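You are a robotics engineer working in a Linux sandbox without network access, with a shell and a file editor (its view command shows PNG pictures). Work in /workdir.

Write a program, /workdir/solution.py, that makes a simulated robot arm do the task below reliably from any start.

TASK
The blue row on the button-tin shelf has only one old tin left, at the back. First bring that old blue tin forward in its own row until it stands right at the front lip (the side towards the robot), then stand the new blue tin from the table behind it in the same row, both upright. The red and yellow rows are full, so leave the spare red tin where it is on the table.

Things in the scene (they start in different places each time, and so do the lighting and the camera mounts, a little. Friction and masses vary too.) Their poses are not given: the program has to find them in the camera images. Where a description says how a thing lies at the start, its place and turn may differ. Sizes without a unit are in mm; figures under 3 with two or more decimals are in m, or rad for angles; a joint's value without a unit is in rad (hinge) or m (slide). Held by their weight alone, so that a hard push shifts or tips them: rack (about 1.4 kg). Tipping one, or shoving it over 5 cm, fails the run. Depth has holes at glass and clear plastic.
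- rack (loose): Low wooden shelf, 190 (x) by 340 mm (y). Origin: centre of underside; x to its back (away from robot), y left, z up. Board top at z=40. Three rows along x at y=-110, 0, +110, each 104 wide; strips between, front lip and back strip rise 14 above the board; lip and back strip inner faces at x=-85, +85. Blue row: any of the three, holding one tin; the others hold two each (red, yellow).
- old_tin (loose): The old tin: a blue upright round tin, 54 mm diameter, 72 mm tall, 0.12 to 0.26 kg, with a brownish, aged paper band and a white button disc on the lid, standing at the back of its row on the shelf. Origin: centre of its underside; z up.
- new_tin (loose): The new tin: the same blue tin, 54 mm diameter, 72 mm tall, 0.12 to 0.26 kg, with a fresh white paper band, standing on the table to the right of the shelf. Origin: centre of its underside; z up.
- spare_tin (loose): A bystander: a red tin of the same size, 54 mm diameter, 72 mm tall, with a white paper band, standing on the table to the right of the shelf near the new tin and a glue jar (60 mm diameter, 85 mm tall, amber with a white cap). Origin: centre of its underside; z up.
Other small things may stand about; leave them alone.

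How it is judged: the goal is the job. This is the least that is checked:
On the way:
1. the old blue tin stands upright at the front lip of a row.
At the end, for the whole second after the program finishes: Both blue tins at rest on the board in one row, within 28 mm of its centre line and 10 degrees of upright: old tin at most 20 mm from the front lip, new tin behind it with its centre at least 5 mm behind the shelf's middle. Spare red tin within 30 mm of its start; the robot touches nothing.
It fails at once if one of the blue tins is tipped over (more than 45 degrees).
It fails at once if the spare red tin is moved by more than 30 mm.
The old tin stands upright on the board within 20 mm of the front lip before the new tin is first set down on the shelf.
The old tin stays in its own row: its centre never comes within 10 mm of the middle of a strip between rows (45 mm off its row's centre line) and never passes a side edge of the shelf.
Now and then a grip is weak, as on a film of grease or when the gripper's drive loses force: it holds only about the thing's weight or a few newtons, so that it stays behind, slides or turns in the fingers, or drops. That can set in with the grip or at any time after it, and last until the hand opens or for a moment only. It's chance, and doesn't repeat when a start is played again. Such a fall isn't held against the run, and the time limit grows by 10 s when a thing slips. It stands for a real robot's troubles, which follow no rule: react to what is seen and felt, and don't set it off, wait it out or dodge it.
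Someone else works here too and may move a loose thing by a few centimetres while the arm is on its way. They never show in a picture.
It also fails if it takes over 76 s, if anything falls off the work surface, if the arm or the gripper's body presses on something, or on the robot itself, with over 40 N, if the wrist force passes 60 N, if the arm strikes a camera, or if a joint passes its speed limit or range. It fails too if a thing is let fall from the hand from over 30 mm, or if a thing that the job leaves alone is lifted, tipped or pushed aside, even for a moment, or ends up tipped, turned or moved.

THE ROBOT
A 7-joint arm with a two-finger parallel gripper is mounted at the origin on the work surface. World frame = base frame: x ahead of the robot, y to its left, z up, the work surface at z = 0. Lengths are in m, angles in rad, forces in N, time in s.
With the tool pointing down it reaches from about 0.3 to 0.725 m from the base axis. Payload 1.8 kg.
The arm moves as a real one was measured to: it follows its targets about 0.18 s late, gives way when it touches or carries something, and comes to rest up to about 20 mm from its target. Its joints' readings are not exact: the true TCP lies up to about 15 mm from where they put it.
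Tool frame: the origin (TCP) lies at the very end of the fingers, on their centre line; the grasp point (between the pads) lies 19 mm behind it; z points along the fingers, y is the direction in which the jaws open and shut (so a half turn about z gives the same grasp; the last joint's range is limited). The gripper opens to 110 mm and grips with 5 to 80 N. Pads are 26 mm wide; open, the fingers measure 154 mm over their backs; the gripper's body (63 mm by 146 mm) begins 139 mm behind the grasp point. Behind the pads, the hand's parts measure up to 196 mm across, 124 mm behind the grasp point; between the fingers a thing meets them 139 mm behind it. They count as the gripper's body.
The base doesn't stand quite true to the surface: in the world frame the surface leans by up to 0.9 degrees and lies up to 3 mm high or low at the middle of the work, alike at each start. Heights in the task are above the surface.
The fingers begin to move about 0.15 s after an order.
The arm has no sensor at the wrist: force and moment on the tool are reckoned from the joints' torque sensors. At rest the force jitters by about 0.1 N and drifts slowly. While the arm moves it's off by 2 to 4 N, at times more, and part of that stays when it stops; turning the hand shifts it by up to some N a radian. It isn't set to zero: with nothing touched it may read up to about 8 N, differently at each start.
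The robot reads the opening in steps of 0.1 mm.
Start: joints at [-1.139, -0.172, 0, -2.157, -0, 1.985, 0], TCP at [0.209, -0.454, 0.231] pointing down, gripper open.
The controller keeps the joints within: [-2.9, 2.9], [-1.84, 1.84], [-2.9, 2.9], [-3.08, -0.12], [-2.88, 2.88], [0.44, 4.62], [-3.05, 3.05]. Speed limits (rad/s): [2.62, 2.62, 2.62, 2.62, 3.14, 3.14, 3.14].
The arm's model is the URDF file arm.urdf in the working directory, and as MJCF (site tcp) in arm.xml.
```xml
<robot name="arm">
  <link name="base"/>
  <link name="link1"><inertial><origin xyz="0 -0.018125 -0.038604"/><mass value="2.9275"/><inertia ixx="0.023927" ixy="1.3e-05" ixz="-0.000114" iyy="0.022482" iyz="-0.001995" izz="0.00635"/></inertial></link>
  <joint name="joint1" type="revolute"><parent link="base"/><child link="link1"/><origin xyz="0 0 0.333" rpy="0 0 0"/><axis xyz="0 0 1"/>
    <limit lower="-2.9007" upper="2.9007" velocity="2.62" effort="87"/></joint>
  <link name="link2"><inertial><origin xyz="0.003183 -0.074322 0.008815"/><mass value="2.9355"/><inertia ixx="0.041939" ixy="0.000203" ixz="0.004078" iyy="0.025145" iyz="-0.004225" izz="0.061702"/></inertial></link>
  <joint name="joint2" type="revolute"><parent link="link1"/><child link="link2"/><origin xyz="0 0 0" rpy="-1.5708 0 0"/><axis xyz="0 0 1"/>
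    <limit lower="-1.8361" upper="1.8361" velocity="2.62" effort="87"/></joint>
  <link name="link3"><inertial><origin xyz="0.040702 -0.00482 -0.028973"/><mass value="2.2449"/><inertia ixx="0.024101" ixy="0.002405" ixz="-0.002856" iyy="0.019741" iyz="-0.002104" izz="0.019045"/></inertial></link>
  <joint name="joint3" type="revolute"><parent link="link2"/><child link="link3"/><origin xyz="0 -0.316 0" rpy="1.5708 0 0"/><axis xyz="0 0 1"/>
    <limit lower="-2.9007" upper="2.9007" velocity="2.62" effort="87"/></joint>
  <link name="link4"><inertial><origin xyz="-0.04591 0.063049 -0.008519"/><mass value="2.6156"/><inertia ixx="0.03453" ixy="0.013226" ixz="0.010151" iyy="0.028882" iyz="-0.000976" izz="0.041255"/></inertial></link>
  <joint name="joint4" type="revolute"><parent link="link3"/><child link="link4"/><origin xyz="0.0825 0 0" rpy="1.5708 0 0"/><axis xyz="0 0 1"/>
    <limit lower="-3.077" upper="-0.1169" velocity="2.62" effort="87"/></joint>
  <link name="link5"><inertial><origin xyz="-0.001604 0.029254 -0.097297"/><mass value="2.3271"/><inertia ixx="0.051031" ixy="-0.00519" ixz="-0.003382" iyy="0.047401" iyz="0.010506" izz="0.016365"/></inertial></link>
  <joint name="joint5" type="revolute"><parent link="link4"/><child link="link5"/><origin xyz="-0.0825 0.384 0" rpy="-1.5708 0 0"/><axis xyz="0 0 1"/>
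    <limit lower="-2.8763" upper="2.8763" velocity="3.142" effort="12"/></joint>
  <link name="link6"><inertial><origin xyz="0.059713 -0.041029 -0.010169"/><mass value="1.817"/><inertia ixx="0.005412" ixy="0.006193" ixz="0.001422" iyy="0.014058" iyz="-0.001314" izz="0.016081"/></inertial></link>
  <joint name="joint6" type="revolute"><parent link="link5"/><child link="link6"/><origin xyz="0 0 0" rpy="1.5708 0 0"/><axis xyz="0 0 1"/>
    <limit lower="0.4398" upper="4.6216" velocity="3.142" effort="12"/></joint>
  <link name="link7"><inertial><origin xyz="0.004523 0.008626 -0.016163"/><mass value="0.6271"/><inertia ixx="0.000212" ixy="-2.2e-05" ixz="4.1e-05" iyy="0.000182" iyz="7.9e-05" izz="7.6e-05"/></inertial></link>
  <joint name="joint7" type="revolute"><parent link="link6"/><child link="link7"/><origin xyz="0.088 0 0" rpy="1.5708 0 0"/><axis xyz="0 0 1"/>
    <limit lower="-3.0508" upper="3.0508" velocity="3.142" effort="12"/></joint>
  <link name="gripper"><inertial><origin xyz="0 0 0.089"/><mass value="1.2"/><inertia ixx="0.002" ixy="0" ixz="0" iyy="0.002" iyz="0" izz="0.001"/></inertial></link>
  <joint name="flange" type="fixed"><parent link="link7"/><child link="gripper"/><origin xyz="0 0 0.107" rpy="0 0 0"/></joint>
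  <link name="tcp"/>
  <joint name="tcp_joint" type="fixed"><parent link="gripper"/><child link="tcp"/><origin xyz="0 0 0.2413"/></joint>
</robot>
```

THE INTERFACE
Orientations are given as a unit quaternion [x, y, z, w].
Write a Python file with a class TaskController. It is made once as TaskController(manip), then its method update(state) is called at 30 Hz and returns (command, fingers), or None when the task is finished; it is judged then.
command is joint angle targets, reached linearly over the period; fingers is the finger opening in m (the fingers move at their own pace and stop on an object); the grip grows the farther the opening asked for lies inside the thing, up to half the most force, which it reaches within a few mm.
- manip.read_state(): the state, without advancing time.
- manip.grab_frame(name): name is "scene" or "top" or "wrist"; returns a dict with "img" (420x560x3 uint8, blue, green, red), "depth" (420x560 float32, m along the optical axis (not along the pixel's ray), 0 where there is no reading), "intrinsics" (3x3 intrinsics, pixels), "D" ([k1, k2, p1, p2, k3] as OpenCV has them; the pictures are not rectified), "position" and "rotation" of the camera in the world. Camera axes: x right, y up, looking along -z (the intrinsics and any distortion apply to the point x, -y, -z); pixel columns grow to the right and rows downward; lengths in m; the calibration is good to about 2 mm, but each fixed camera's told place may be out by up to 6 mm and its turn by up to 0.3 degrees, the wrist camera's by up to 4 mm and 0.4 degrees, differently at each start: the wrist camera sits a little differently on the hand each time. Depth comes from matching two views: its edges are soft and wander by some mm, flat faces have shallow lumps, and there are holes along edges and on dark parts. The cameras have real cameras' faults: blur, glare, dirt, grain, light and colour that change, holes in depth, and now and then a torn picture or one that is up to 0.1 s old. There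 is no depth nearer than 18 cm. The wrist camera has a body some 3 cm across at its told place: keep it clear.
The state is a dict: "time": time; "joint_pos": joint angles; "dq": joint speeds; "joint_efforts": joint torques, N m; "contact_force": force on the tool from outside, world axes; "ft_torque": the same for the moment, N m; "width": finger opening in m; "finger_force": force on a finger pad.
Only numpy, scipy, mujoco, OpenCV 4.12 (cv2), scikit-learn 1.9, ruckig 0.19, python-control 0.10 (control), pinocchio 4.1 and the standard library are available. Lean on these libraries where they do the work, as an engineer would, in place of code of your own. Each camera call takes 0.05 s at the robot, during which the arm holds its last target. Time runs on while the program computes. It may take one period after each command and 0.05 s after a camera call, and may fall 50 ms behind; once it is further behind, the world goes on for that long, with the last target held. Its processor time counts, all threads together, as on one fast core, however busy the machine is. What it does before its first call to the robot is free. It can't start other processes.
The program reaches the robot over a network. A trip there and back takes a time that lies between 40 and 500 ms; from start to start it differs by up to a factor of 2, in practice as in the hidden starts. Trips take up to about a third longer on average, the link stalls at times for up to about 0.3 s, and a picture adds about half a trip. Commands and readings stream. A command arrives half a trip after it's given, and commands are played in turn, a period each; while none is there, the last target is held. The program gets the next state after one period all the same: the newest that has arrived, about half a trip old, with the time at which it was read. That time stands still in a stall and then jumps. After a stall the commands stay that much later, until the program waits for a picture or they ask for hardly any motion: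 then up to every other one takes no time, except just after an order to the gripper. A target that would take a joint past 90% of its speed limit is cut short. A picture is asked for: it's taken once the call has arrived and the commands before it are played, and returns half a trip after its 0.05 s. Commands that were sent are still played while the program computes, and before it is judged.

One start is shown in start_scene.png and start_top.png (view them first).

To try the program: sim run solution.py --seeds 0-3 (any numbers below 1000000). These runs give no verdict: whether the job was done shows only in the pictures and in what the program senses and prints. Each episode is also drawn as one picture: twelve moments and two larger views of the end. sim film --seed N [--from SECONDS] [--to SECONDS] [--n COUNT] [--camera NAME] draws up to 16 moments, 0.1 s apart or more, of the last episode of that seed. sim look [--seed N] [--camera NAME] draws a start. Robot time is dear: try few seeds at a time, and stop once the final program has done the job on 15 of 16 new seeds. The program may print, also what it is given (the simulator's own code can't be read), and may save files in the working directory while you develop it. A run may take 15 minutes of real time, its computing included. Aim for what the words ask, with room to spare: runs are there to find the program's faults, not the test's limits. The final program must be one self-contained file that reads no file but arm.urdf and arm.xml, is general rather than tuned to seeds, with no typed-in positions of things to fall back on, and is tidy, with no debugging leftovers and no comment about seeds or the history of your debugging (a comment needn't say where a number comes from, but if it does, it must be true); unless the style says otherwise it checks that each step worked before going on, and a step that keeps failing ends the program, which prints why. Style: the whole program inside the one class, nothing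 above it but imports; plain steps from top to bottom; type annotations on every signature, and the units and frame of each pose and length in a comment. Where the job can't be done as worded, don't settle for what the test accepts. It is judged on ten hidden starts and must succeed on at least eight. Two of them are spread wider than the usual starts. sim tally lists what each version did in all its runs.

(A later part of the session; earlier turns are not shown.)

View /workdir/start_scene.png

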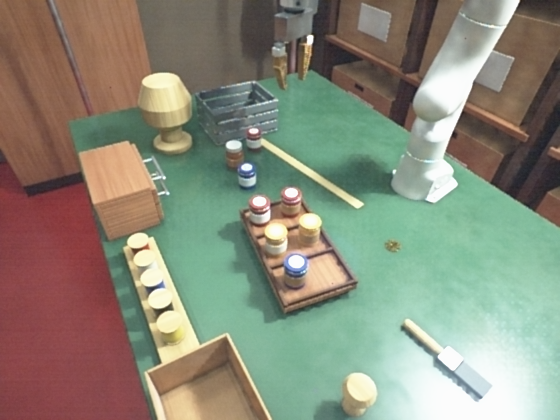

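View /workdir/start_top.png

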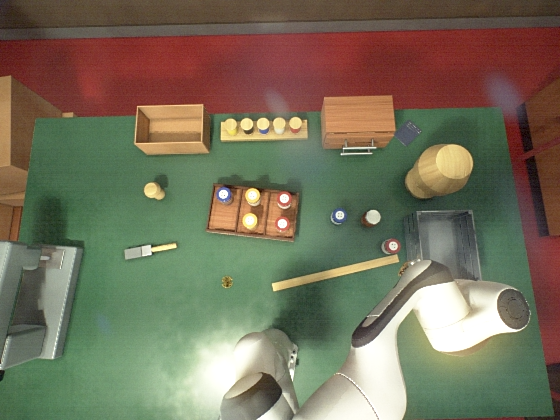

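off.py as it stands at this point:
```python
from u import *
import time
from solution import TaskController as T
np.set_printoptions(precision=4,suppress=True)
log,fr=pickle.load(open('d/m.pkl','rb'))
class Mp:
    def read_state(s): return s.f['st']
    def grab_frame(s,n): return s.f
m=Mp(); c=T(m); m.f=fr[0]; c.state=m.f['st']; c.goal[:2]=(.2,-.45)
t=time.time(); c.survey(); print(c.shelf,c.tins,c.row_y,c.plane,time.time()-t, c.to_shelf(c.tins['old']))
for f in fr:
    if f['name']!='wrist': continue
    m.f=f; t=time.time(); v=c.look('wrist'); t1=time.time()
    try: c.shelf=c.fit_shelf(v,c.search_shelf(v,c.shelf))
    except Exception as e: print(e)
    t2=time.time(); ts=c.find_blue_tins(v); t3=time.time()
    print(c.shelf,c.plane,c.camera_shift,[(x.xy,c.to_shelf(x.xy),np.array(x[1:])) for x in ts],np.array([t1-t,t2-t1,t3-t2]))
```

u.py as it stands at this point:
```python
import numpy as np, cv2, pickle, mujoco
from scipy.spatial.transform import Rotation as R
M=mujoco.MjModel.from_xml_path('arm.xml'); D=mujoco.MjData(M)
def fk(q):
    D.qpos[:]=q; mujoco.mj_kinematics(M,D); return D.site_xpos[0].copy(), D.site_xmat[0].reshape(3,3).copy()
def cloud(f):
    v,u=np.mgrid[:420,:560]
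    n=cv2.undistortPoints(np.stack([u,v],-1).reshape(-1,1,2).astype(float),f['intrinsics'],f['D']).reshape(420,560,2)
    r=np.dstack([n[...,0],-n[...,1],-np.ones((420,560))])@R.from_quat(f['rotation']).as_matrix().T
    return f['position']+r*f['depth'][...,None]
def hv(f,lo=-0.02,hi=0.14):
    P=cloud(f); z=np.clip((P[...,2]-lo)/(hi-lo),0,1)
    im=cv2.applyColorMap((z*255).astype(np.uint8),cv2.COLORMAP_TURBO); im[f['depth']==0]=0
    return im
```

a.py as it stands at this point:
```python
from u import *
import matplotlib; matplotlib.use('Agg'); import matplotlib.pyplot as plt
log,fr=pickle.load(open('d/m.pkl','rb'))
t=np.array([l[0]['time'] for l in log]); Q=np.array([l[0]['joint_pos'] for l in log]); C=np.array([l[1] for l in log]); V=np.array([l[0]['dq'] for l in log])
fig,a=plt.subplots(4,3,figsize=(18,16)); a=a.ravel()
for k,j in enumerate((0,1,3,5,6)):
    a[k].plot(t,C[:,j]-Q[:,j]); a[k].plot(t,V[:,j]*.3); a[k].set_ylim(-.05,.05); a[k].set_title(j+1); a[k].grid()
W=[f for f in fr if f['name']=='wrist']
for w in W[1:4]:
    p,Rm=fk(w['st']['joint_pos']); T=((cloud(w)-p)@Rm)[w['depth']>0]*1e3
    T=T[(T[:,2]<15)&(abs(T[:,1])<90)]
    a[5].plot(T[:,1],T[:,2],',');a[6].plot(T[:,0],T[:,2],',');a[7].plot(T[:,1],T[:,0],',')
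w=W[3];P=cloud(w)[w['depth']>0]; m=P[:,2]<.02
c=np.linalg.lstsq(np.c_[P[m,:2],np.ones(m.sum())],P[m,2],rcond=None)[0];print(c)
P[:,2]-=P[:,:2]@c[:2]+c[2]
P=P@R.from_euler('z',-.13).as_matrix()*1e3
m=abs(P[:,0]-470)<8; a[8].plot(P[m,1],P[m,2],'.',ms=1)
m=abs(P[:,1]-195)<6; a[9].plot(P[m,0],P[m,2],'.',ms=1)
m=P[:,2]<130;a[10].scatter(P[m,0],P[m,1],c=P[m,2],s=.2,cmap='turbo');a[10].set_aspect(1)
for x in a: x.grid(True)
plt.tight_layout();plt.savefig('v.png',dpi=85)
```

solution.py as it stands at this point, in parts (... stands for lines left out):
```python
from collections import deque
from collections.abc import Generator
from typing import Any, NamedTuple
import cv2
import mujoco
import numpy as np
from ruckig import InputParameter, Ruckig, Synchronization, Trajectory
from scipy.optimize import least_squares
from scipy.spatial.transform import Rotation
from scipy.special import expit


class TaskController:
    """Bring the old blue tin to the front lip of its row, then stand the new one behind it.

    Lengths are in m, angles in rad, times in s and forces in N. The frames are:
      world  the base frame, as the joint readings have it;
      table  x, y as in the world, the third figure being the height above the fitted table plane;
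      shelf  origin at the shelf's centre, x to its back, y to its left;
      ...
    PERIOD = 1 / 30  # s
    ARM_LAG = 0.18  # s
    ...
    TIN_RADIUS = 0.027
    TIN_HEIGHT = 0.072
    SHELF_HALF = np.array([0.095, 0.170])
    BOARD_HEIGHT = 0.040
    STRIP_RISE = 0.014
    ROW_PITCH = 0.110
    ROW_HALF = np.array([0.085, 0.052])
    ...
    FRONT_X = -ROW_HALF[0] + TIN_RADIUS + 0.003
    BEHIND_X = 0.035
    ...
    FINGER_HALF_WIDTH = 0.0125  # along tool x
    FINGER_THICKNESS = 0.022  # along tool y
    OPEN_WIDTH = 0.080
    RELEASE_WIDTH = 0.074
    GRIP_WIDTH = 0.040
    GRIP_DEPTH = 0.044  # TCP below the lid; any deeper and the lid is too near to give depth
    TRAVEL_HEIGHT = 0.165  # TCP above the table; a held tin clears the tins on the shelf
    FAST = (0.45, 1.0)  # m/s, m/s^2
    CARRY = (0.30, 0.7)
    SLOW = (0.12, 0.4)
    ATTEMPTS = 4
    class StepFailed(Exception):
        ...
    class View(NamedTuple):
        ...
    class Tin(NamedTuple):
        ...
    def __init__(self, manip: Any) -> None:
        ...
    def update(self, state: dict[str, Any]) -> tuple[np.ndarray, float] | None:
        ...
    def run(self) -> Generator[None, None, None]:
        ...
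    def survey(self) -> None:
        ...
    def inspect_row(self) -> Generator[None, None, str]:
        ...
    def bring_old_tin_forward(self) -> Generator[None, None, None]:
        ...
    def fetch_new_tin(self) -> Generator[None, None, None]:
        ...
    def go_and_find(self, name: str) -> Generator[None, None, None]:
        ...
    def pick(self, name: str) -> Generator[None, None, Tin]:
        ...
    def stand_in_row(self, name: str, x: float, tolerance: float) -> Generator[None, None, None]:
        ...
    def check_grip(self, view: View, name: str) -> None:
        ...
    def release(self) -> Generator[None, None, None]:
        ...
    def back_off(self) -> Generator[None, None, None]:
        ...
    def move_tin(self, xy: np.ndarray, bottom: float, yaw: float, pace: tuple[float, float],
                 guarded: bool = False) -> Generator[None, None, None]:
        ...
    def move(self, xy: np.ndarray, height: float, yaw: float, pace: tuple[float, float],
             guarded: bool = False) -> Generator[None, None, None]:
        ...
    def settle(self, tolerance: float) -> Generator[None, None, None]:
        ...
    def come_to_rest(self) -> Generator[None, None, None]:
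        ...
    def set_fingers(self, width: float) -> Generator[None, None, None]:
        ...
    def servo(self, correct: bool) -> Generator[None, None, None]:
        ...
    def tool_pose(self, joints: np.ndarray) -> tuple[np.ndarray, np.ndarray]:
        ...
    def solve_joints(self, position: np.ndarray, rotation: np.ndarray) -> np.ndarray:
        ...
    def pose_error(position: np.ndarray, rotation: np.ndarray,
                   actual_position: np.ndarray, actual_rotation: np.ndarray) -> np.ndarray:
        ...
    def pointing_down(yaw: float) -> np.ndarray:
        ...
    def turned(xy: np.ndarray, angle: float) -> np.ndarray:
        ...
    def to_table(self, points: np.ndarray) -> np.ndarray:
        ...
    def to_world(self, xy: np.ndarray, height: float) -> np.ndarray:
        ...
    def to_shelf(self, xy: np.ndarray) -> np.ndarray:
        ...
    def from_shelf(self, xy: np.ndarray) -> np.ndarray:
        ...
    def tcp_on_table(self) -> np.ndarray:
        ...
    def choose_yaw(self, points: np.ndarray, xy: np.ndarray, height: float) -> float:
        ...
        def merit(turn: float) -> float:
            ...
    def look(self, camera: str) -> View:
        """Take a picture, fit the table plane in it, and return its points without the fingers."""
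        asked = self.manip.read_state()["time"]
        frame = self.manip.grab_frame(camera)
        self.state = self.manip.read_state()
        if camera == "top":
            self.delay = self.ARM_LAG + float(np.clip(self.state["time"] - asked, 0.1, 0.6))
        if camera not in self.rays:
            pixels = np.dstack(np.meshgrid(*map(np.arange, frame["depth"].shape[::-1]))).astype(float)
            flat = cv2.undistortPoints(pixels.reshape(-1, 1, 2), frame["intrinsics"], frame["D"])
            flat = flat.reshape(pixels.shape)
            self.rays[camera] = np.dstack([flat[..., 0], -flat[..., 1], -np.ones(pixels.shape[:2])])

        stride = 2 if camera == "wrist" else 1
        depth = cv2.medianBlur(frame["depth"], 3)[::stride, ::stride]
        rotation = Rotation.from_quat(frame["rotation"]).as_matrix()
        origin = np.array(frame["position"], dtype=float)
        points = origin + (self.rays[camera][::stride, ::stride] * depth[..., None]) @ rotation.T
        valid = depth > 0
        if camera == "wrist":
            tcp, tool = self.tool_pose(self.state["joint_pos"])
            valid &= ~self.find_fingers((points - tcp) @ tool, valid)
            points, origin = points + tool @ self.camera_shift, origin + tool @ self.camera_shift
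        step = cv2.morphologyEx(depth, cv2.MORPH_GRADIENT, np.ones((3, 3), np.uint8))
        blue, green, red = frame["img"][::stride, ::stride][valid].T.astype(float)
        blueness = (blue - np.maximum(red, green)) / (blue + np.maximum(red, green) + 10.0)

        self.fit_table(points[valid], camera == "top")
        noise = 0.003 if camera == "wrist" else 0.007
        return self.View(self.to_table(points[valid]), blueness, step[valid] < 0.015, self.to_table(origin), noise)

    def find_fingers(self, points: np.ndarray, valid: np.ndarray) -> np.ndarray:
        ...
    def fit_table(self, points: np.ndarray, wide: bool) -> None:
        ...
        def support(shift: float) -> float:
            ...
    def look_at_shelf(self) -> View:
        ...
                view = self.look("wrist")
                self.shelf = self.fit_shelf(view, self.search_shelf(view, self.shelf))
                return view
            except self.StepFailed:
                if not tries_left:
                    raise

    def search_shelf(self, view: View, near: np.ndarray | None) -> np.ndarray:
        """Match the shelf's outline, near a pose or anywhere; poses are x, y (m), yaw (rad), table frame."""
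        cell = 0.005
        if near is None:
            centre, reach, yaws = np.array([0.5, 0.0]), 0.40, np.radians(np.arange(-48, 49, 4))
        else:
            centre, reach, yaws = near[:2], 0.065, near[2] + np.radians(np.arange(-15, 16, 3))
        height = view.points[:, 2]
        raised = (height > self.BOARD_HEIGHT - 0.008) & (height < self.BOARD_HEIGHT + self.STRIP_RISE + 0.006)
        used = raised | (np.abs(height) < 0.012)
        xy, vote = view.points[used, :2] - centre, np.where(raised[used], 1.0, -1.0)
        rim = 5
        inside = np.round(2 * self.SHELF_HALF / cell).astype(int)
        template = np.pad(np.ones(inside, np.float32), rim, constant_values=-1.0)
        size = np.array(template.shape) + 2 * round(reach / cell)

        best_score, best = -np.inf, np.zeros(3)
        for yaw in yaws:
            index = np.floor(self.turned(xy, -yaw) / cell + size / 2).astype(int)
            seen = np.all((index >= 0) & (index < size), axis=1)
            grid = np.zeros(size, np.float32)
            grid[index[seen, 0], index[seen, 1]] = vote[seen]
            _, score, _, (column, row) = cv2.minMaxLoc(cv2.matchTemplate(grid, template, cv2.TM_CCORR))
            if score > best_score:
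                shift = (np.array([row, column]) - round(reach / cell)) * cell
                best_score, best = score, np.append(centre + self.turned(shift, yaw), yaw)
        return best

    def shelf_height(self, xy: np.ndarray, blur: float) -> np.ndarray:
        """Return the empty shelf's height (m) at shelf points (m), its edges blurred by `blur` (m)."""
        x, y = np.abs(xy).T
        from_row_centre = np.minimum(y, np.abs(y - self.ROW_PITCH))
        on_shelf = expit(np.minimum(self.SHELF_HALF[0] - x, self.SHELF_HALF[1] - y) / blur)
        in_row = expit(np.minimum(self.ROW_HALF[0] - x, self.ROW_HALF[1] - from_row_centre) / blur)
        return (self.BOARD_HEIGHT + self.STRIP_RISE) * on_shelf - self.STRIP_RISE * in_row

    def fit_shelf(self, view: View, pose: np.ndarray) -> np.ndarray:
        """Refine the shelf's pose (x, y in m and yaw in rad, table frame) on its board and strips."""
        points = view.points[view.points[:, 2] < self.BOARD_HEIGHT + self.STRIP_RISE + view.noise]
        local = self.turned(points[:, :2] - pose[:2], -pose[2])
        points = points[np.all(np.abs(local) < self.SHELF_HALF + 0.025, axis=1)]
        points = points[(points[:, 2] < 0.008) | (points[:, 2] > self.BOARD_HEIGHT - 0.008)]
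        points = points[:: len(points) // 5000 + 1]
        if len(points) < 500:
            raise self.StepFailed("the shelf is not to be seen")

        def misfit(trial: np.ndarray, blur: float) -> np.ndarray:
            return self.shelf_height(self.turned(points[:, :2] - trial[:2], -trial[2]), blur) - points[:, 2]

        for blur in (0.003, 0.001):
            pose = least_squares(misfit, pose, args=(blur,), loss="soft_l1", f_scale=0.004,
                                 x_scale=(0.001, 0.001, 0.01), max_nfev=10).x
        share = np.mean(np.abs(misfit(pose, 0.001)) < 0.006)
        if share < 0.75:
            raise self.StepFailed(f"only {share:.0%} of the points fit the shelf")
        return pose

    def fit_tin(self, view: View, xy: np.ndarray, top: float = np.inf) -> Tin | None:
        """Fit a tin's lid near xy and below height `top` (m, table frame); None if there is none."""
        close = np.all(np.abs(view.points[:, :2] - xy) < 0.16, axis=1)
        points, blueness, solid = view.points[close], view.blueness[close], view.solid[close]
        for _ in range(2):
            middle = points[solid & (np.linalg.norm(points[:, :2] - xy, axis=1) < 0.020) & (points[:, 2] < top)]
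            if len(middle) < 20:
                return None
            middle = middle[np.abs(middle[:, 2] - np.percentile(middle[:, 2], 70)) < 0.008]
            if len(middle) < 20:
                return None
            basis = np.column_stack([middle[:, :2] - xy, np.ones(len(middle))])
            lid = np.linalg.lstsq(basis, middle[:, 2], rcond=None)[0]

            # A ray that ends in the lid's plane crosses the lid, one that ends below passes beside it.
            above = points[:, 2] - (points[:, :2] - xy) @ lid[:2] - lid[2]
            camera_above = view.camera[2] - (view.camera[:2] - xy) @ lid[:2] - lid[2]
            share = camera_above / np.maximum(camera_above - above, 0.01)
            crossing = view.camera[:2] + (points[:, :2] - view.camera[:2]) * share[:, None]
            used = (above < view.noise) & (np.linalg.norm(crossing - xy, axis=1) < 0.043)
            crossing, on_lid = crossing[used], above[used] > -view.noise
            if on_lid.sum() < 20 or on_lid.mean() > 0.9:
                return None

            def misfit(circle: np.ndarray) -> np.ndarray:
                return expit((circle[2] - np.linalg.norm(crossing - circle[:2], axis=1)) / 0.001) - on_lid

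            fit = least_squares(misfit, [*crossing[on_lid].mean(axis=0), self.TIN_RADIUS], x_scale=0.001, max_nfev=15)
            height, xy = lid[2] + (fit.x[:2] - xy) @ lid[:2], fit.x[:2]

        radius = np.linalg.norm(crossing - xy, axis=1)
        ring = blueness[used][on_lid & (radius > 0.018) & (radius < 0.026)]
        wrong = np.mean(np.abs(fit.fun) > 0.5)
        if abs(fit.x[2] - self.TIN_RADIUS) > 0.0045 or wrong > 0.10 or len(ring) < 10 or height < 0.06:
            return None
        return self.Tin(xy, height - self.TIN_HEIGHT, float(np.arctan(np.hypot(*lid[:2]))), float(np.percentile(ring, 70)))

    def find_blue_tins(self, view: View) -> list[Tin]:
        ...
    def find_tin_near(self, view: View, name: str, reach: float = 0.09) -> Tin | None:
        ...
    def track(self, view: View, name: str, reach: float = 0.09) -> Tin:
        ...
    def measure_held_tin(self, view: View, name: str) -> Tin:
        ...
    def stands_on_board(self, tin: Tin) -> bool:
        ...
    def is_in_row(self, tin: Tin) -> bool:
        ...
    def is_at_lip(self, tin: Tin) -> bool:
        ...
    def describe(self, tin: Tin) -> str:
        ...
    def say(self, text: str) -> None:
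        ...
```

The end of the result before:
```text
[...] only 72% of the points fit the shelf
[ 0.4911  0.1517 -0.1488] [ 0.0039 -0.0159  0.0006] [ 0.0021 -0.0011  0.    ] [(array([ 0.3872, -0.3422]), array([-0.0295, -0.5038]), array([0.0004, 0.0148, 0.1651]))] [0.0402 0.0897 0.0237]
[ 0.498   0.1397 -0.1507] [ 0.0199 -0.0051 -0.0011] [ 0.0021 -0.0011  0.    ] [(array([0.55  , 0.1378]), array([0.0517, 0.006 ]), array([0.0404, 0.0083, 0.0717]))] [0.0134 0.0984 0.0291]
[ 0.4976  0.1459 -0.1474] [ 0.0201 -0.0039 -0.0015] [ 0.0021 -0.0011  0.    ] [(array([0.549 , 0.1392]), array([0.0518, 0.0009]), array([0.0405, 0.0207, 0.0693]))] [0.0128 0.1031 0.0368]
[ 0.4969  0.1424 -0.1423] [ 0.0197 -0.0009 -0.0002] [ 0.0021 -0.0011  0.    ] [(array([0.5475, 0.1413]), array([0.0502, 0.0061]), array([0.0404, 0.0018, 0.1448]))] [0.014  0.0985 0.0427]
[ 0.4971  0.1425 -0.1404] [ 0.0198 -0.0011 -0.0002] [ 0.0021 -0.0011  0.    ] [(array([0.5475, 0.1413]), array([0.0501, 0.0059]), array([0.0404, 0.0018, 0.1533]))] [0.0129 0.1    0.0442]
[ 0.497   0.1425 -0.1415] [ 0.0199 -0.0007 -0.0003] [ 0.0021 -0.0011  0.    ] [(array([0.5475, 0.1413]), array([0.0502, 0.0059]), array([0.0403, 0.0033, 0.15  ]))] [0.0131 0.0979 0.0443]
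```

```bash
cd /workdir; python - <<'E'
import re
s=open('solution.py').read()
a=s.index("    def shelf_height("); b=s.index("    def fit_tin(")
s=s[:a]+'''    def fit_shelf(self, view: View, pose: np.ndarray) -> np.ndarray:
        """Refine the shelf's pose (x, y in m and yaw in rad, table frame) on its rows and strips."""
        rise = (view.points[:, 2] - self.BOARD_HEIGHT) / self.STRIP_RISE
        level = (rise > -0.4) & (rise < 1.4)
        level_xy, level_rise = view.points[level, :2], rise[level]

        def into_row(xy: np.ndarray, trial: np.ndarray) -> np.ndarray:
            x, y = np.abs(self.turned(xy - trial[:2], -trial[2])).T
            return np.minimum(self.ROW_HALF[0] - x, self.ROW_HALF[1] - np.minimum(y, np.abs(y - self.ROW_PITCH)))

        def misfit(trial: np.ndarray, xy: np.ndarray, rise: np.ndarray, blur: float) -> np.ndarray:
            return expit(-into_row(xy, trial) / blur) - rise

        for blur in (0.0025, 0.0012):
            inside = np.all(np.abs(self.turned(level_xy - pose[:2], -pose[2])) < self.SHELF_HALF - 0.002, axis=1)
            used = np.flatnonzero(inside & (into_row(level_xy, pose) < 0.014))
            used = used[:: len(used) // 2500 + 1]
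            if len(used) < 300:
                raise self.StepFailed("the shelf is not to be seen")
            fit = least_squares(misfit, pose, args=(level_xy[used], level_rise[used], blur),
                                x_scale=(0.001, 0.001, 0.01), xtol=1e-4, max_nfev=15)
            pose = fit.x
        on_strip = level_rise[used] > 0.7
        share = np.mean(np.abs(fit.fun[on_strip]) < 0.6) if on_strip.sum() > 50 else 0.0
        if share < 0.7:
            raise self.StepFailed(f"only {share:.0%} of the strips' points fit the shelf")
        return pose

'''+s[b:]
s=s.replace('''        blueness = (blue - np.maximum(red, green)) / (blue + np.maximum(red, green) + 10.0)
''','''        blueness = (blue - (red + green) / 2) / (blue + (red + green) / 2 + 10.0)
''')
open('solution.py','w').write(s)
E
sed -i 's/^        if share < 0.7:/        print("DBG",share)\n&/' solution.py; python off.py; sed -i '/DBG/d' solution.py
```

```text
DBG 0.8594249201277955
[ 0.4901  0.1502 -0.1463] {'old': array([0.5399, 0.1466]), 'new': array([ 0.387 , -0.3217])} 0.0 [-0.0019  0.0061  0.0079] 1.5414047241210938 [0.0498 0.0037]
DBG 0.19047619047619047
only 19% of the strips' points fit the shelf
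[ 0.4901  0.1502 -0.1463] [ 0.0039 -0.0159  0.0006] [ 0.0021 -0.0011  0.    ] [(array([ 0.3872, -0.3422]), array([-0.03  , -0.5021]), array([0.0004, 0.0155, 0.1885]))] [0.0403 0.0794 0.0239]
DBG 0.8256513026052105
[ 0.5006  0.1613 -0.1453] [ 0.0199 -0.0051 -0.0011] [ 0.0021 -0.0011  0.    ] [(array([0.55  , 0.1378]), array([ 0.0523, -0.016 ]), array([0.0404, 0.0083, 0.0932]))] [0.0135 0.0882 0.0271]
DBG 0.8061224489795918
[ 0.5017  0.1799 -0.1408] [ 0.0201 -0.0039 -0.0015] [ 0.0021 -0.0011  0.    ] [(array([0.549 , 0.1392]), array([ 0.0526, -0.0336]), array([0.0405, 0.0199, 0.0812]))] [0.0128 0.0878 0.0381]
DBG 0.981638418079096
[ 0.4963  0.1426 -0.146 ] [ 0.0197 -0.0009 -0.0002] [ 0.0021 -0.0011  0.    ] [(array([0.5475, 0.1413]), array([0.0508, 0.0061]), array([0.0404, 0.0017, 0.1692]))] [0.012  0.0827 0.0425]
DBG 0.6286072772898369
only 63% of the strips' points fit the shelf
[ 0.4963  0.1426 -0.146 ] [ 0.0198 -0.0011 -0.0002] [ 0.0021 -0.0011  0.    ] [(array([0.5475, 0.1413]), array([0.0508, 0.0062]), array([0.0404, 0.0018, 0.1783]))] [0.0121 0.088  0.0426]
DBG 0.6656346749226006
only 67% of the strips' points fit the shelf
[ 0.4963  0.1426 -0.146 ] [ 0.0199 -0.0007 -0.0003] [ 0.0021 -0.0011  0.    ] [(array([0.5475, 0.1413]), array([0.0508, 0.0062]), array([0.0403, 0.0033, 0.174 ]))] [0.0117 0.0869 0.0438]
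```

```bash
cd /workdir; cat > a.py <<'E'
from u import *
import matplotlib; matplotlib.use('Agg'); import matplotlib.pyplot as plt
from solution import TaskController as T
np.set_printoptions(precision=4,suppress=True)
log,fr=pickle.load(open('d/m.pkl','rb'))
class Mp:
    def read_state(s): return s.f['st']
    def grab_frame(s,n): return s.f
m=Mp(); c=T(m); m.f=fr[0]; c.state=m.f['st']; c.goal[:2]=(.2,-.45); c.survey()
fig,a=plt.subplots(1,3,figsize=(18,10))
for f,x in zip([f for f in fr if f['name']=='wrist'][1:4],a):
    m.f=f; v=c.look('wrist'); p=c.search_shelf(v,c.shelf); print(p)
    L=c.turned(v.points[:,:2]-p[:2],-p[2]); x.scatter(*L.T,c=v.points[:,2],s=2,cmap='turbo',vmin=0,vmax=.12); x.set_aspect(1); x.set_xlim(-.13,.13);x.set_ylim(-.23,.23)
    x.plot([-.095,.095,.095,-.095,-.095],[-.17,-.17,.17,.17,-.17],'k')
plt.tight_layout();plt.savefig('v.png',dpi=80)
E
python a.py
```

View /workdir/v.png

```text
[ 0.5022  0.1635 -0.1463]
[ 0.5029  0.1685 -0.1463]
[ 0.4927  0.1248 -0.094 ]
```

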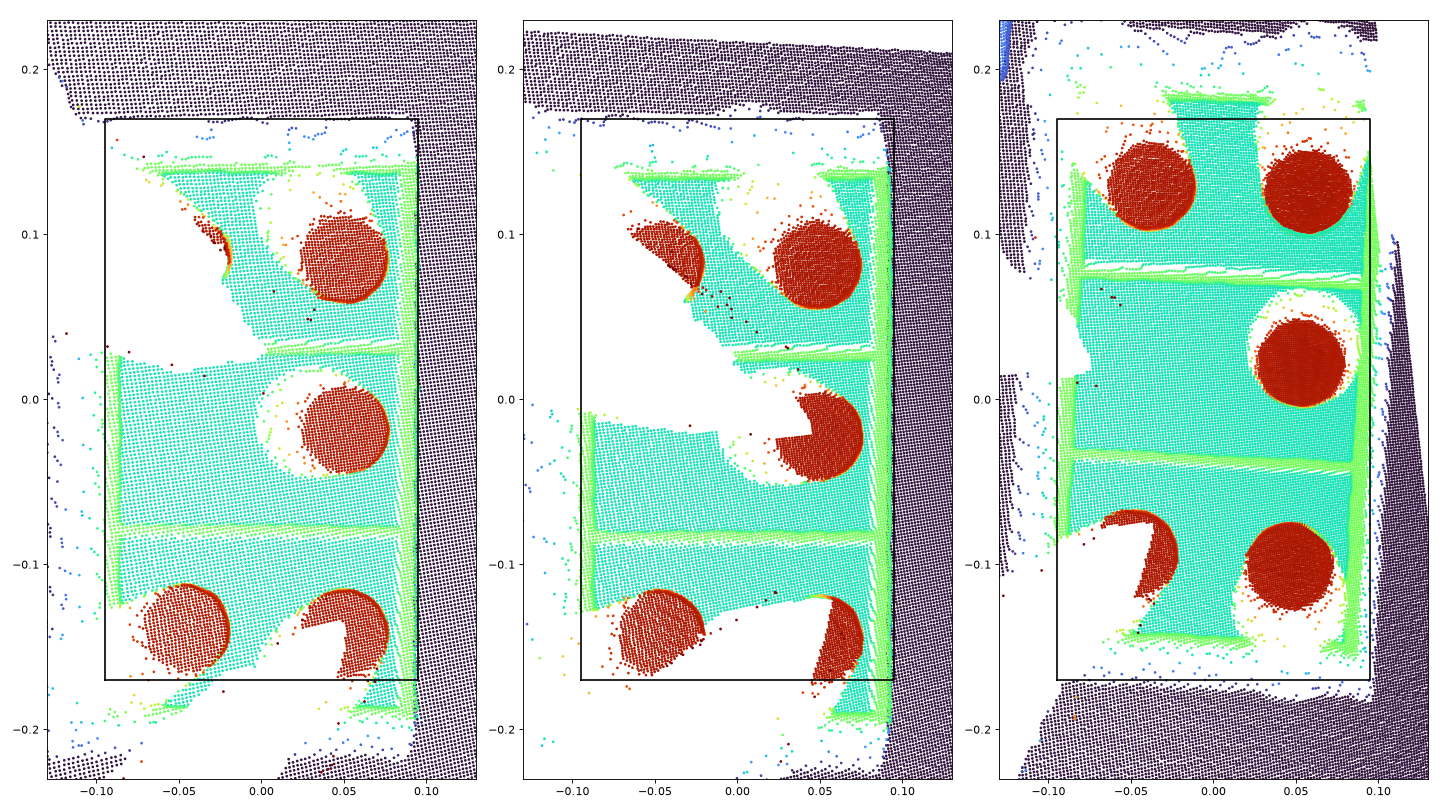

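```bash
cd /workdir; python - <<'E'
s=open('solution.py').read()
a=s.index("    def search_shelf("); b=s.index("    def fit_shelf(")
s=s[:a]+'''    def depth_in_row(self, xy: np.ndarray) -> np.ndarray:
        """Return how far (m) points of the shelf frame lie inside a row; negative on the strips."""
        x, y = np.abs(xy[..., 0]), np.abs(xy[..., 1])
        from_centre_line = np.minimum(y, np.abs(y - self.ROW_PITCH))
        return np.minimum(self.ROW_HALF[0] - x, self.ROW_HALF[1] - from_centre_line)

    def search_shelf(self, view: View, near: np.ndarray | None) -> np.ndarray:
        """Match the shelf near a pose, or anywhere; poses are x, y (m) and yaw (rad), table frame."""
        if near is None:
            centre, reach, yaws = np.array([0.5, 0.0]), 0.35, np.radians(np.arange(-48, 49, 4))
        else:
            centre, reach, yaws = near[:2], 0.07, near[2] + np.radians(np.arange(-15, 16, 3))
        cell, steps = 0.005, round(reach / 0.005)

        # What a table point, a board point and a strip point score in each cell of the shelf.
        cells = np.stack(np.meshgrid(np.arange(-23.5, 24), np.arange(-38.5, 39), indexing="ij"), axis=-1) * cell
        inside = np.all(np.abs(cells) < self.SHELF_HALF, axis=-1)
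        strip = inside & (self.depth_in_row(cells) < 0.001)
        template = np.dstack([-1.0 * inside, 2.0 * inside - 1.0, 3.0 * strip + inside - 1.0]).astype(np.float32)
        size = np.array(inside.shape) + 2 * steps

        edges = self.BOARD_HEIGHT + self.STRIP_RISE * np.array([-0.5, 0.5, 1.5])
        kind = np.digitize(view.points[:, 2], edges)
        used = (kind == 1) | (kind == 2) | (np.abs(view.points[:, 2]) < 0.012)
        used &= np.linalg.norm(view.points[:, :2] - centre, axis=1) < reach + 0.22
        xy, kind = view.points[used, :2] - centre, kind[used]

        best_score, best = -np.inf, np.zeros(3)
        for yaw in yaws:
            i, j = np.floor(self.turned(xy, -yaw) / cell + size / 2).astype(int).T
            seen = (i >= 0) & (i < size[0]) & (j >= 0) & (j < size[1])
            grid = np.zeros((*size, 3), np.float32)
            grid[i[seen], j[seen], kind[seen]] = 1.0
            _, score, _, (column, row) = cv2.minMaxLoc(cv2.matchTemplate(grid, template, cv2.TM_CCORR))
            if score > best_score:
                shift = (np.array([row, column]) - steps) * cell
                best_score, best = score, np.append(centre + self.turned(shift, yaw), yaw)
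        return best

'''+s[b:]
s=s.replace('''            x, y = np.abs(self.turned(xy - trial[:2], -trial[2])).T
            return np.minimum(self.ROW_HALF[0] - x, self.ROW_HALF[1] - np.minimum(y, np.abs(y - self.ROW_PITCH)))
''','''            return self.depth_in_row(self.turned(xy - trial[:2], -trial[2]))
''')
open('solution.py','w').write(s)
E
sed -i 's/^        if share < 0.7:/        print("DBG",share)\n&/' solution.py; OPENBLAS_NUM_THREADS=1 python off.py; sed -i '/DBG/d' solution.py
cat > mk.py <<'E'
# builds dbg.py: solution.py plus recording
s=open('solution.py').read()
s=s.replace("class TaskController:","class Base:").replace("TaskController.","Base.")
s+='''
import pickle, os
class Rec:
    def __init__(s,m): s.m=m; s.fr=[]
    def read_state(s): return s.m.read_state()
    def grab_frame(s,n):
        f=s.m.grab_frame(n); g=dict(f); g['st']=s.m.read_state(); g['name']=n; s.fr.append(g); return f
class TaskController(Base):
    def __init__(s,m):
        s.rec=Rec(m); super().__init__(s.rec); s.log=[]
    def track(s,view,name,*a,**k):
        t=super().track(view,name,*a,**k)
        if VERB: s.say(f"   {name} shelfxy {np.round(s.to_shelf(t.xy)*1e3,1)} b {t.bottom*1e3:.1f} tilt {np.degrees(t.tilt):.1f} blue {t.blueness:.2f} rel {np.round((np.r_[t.xy,t.bottom]-s.tcp_on_table())*1e3,1)} shelf {np.round(s.shelf*1e3,1)} yaw {s.goal[3]:.2f}")
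        return t
    def update(s,st):
        try: r=super().update(st)
        except Exception:
            s.dump(); raise
        s.log.append((st,s.goal.copy(),s.trim.copy(),s.fingers))
        if r is None: s.dump()
        return r
    def dump(s):
        n=len(os.listdir('d')); print('rec',n,'delay',round(s.delay,2),'cam',np.round(s.camera_shift*1e3,1))
        pickle.dump((s.log,s.rec.fr),open('d/r%d.pkl'%n,'wb'))
'''
import sys
s+="VERB=%s\n"%(len(sys.argv)>1)
open('dbg.py','w').write(s)
E
python mk.py v
```

```text
DBG 0.8594249201277955
[ 0.4901  0.1502 -0.1463] {'old': array([0.5399, 0.1466]), 'new': array([ 0.387 , -0.3217])} 0.0 [-0.0019  0.0061  0.0079] 0.968029260635376 [0.0498 0.0037]
DBG 0.33771929824561403
only 34% of the strips' points fit the shelf
[ 0.4901  0.1502 -0.1463] [ 0.0039 -0.0159  0.0006] [ 0.0021 -0.0011  0.    ] [(array([ 0.3872, -0.3422]), array([-0.03  , -0.5021]), array([0.0004, 0.0155, 0.1885]))] [0.0386 0.1279 0.0226]
DBG 0.9618320610687023
[ 0.4975  0.1394 -0.1493] [ 0.0199 -0.0051 -0.0011] [ 0.0021 -0.0011  0.    ] [(array([0.55  , 0.1378]), array([0.0521, 0.0062]), array([0.0404, 0.0083, 0.0932]))] [0.0123 0.1344 0.0276]
DBG 0.9498567335243553
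[ 0.4963  0.1407 -0.1457] [ 0.0201 -0.0039 -0.0015] [ 0.0021 -0.0011  0.    ] [(array([0.549 , 0.1392]), array([0.0523, 0.0062]), array([0.0405, 0.0199, 0.0812]))] [0.0124 0.1383 0.0377]
DBG 0.9736842105263158
[ 0.4963  0.1425 -0.1457] [ 0.0197 -0.0009 -0.0002] [ 0.0021 -0.0011  0.    ] [(array([0.5475, 0.1413]), array([0.0509, 0.0062]), array([0.0404, 0.0017, 0.1692]))] [0.0115 0.1385 0.0407]
DBG 0.9814285714285714
[ 0.4964  0.1427 -0.1459] [ 0.0198 -0.0011 -0.0002] [ 0.0021 -0.0011  0.    ] [(array([0.5475, 0.1413]), array([0.0508, 0.0061]), array([0.0404, 0.0018, 0.1783]))] [0.0126 0.1354 0.0418]
DBG 0.9748677248677249
[ 0.4964  0.1427 -0.1444] [ 0.0199 -0.0007 -0.0003] [ 0.0021 -0.0011  0.    ] [(array([0.5475, 0.1413]), array([0.0508, 0.006 ]), array([0.0403, 0.0033, 0.174 ]))] [0.0122 0.135  0.043 ]
```

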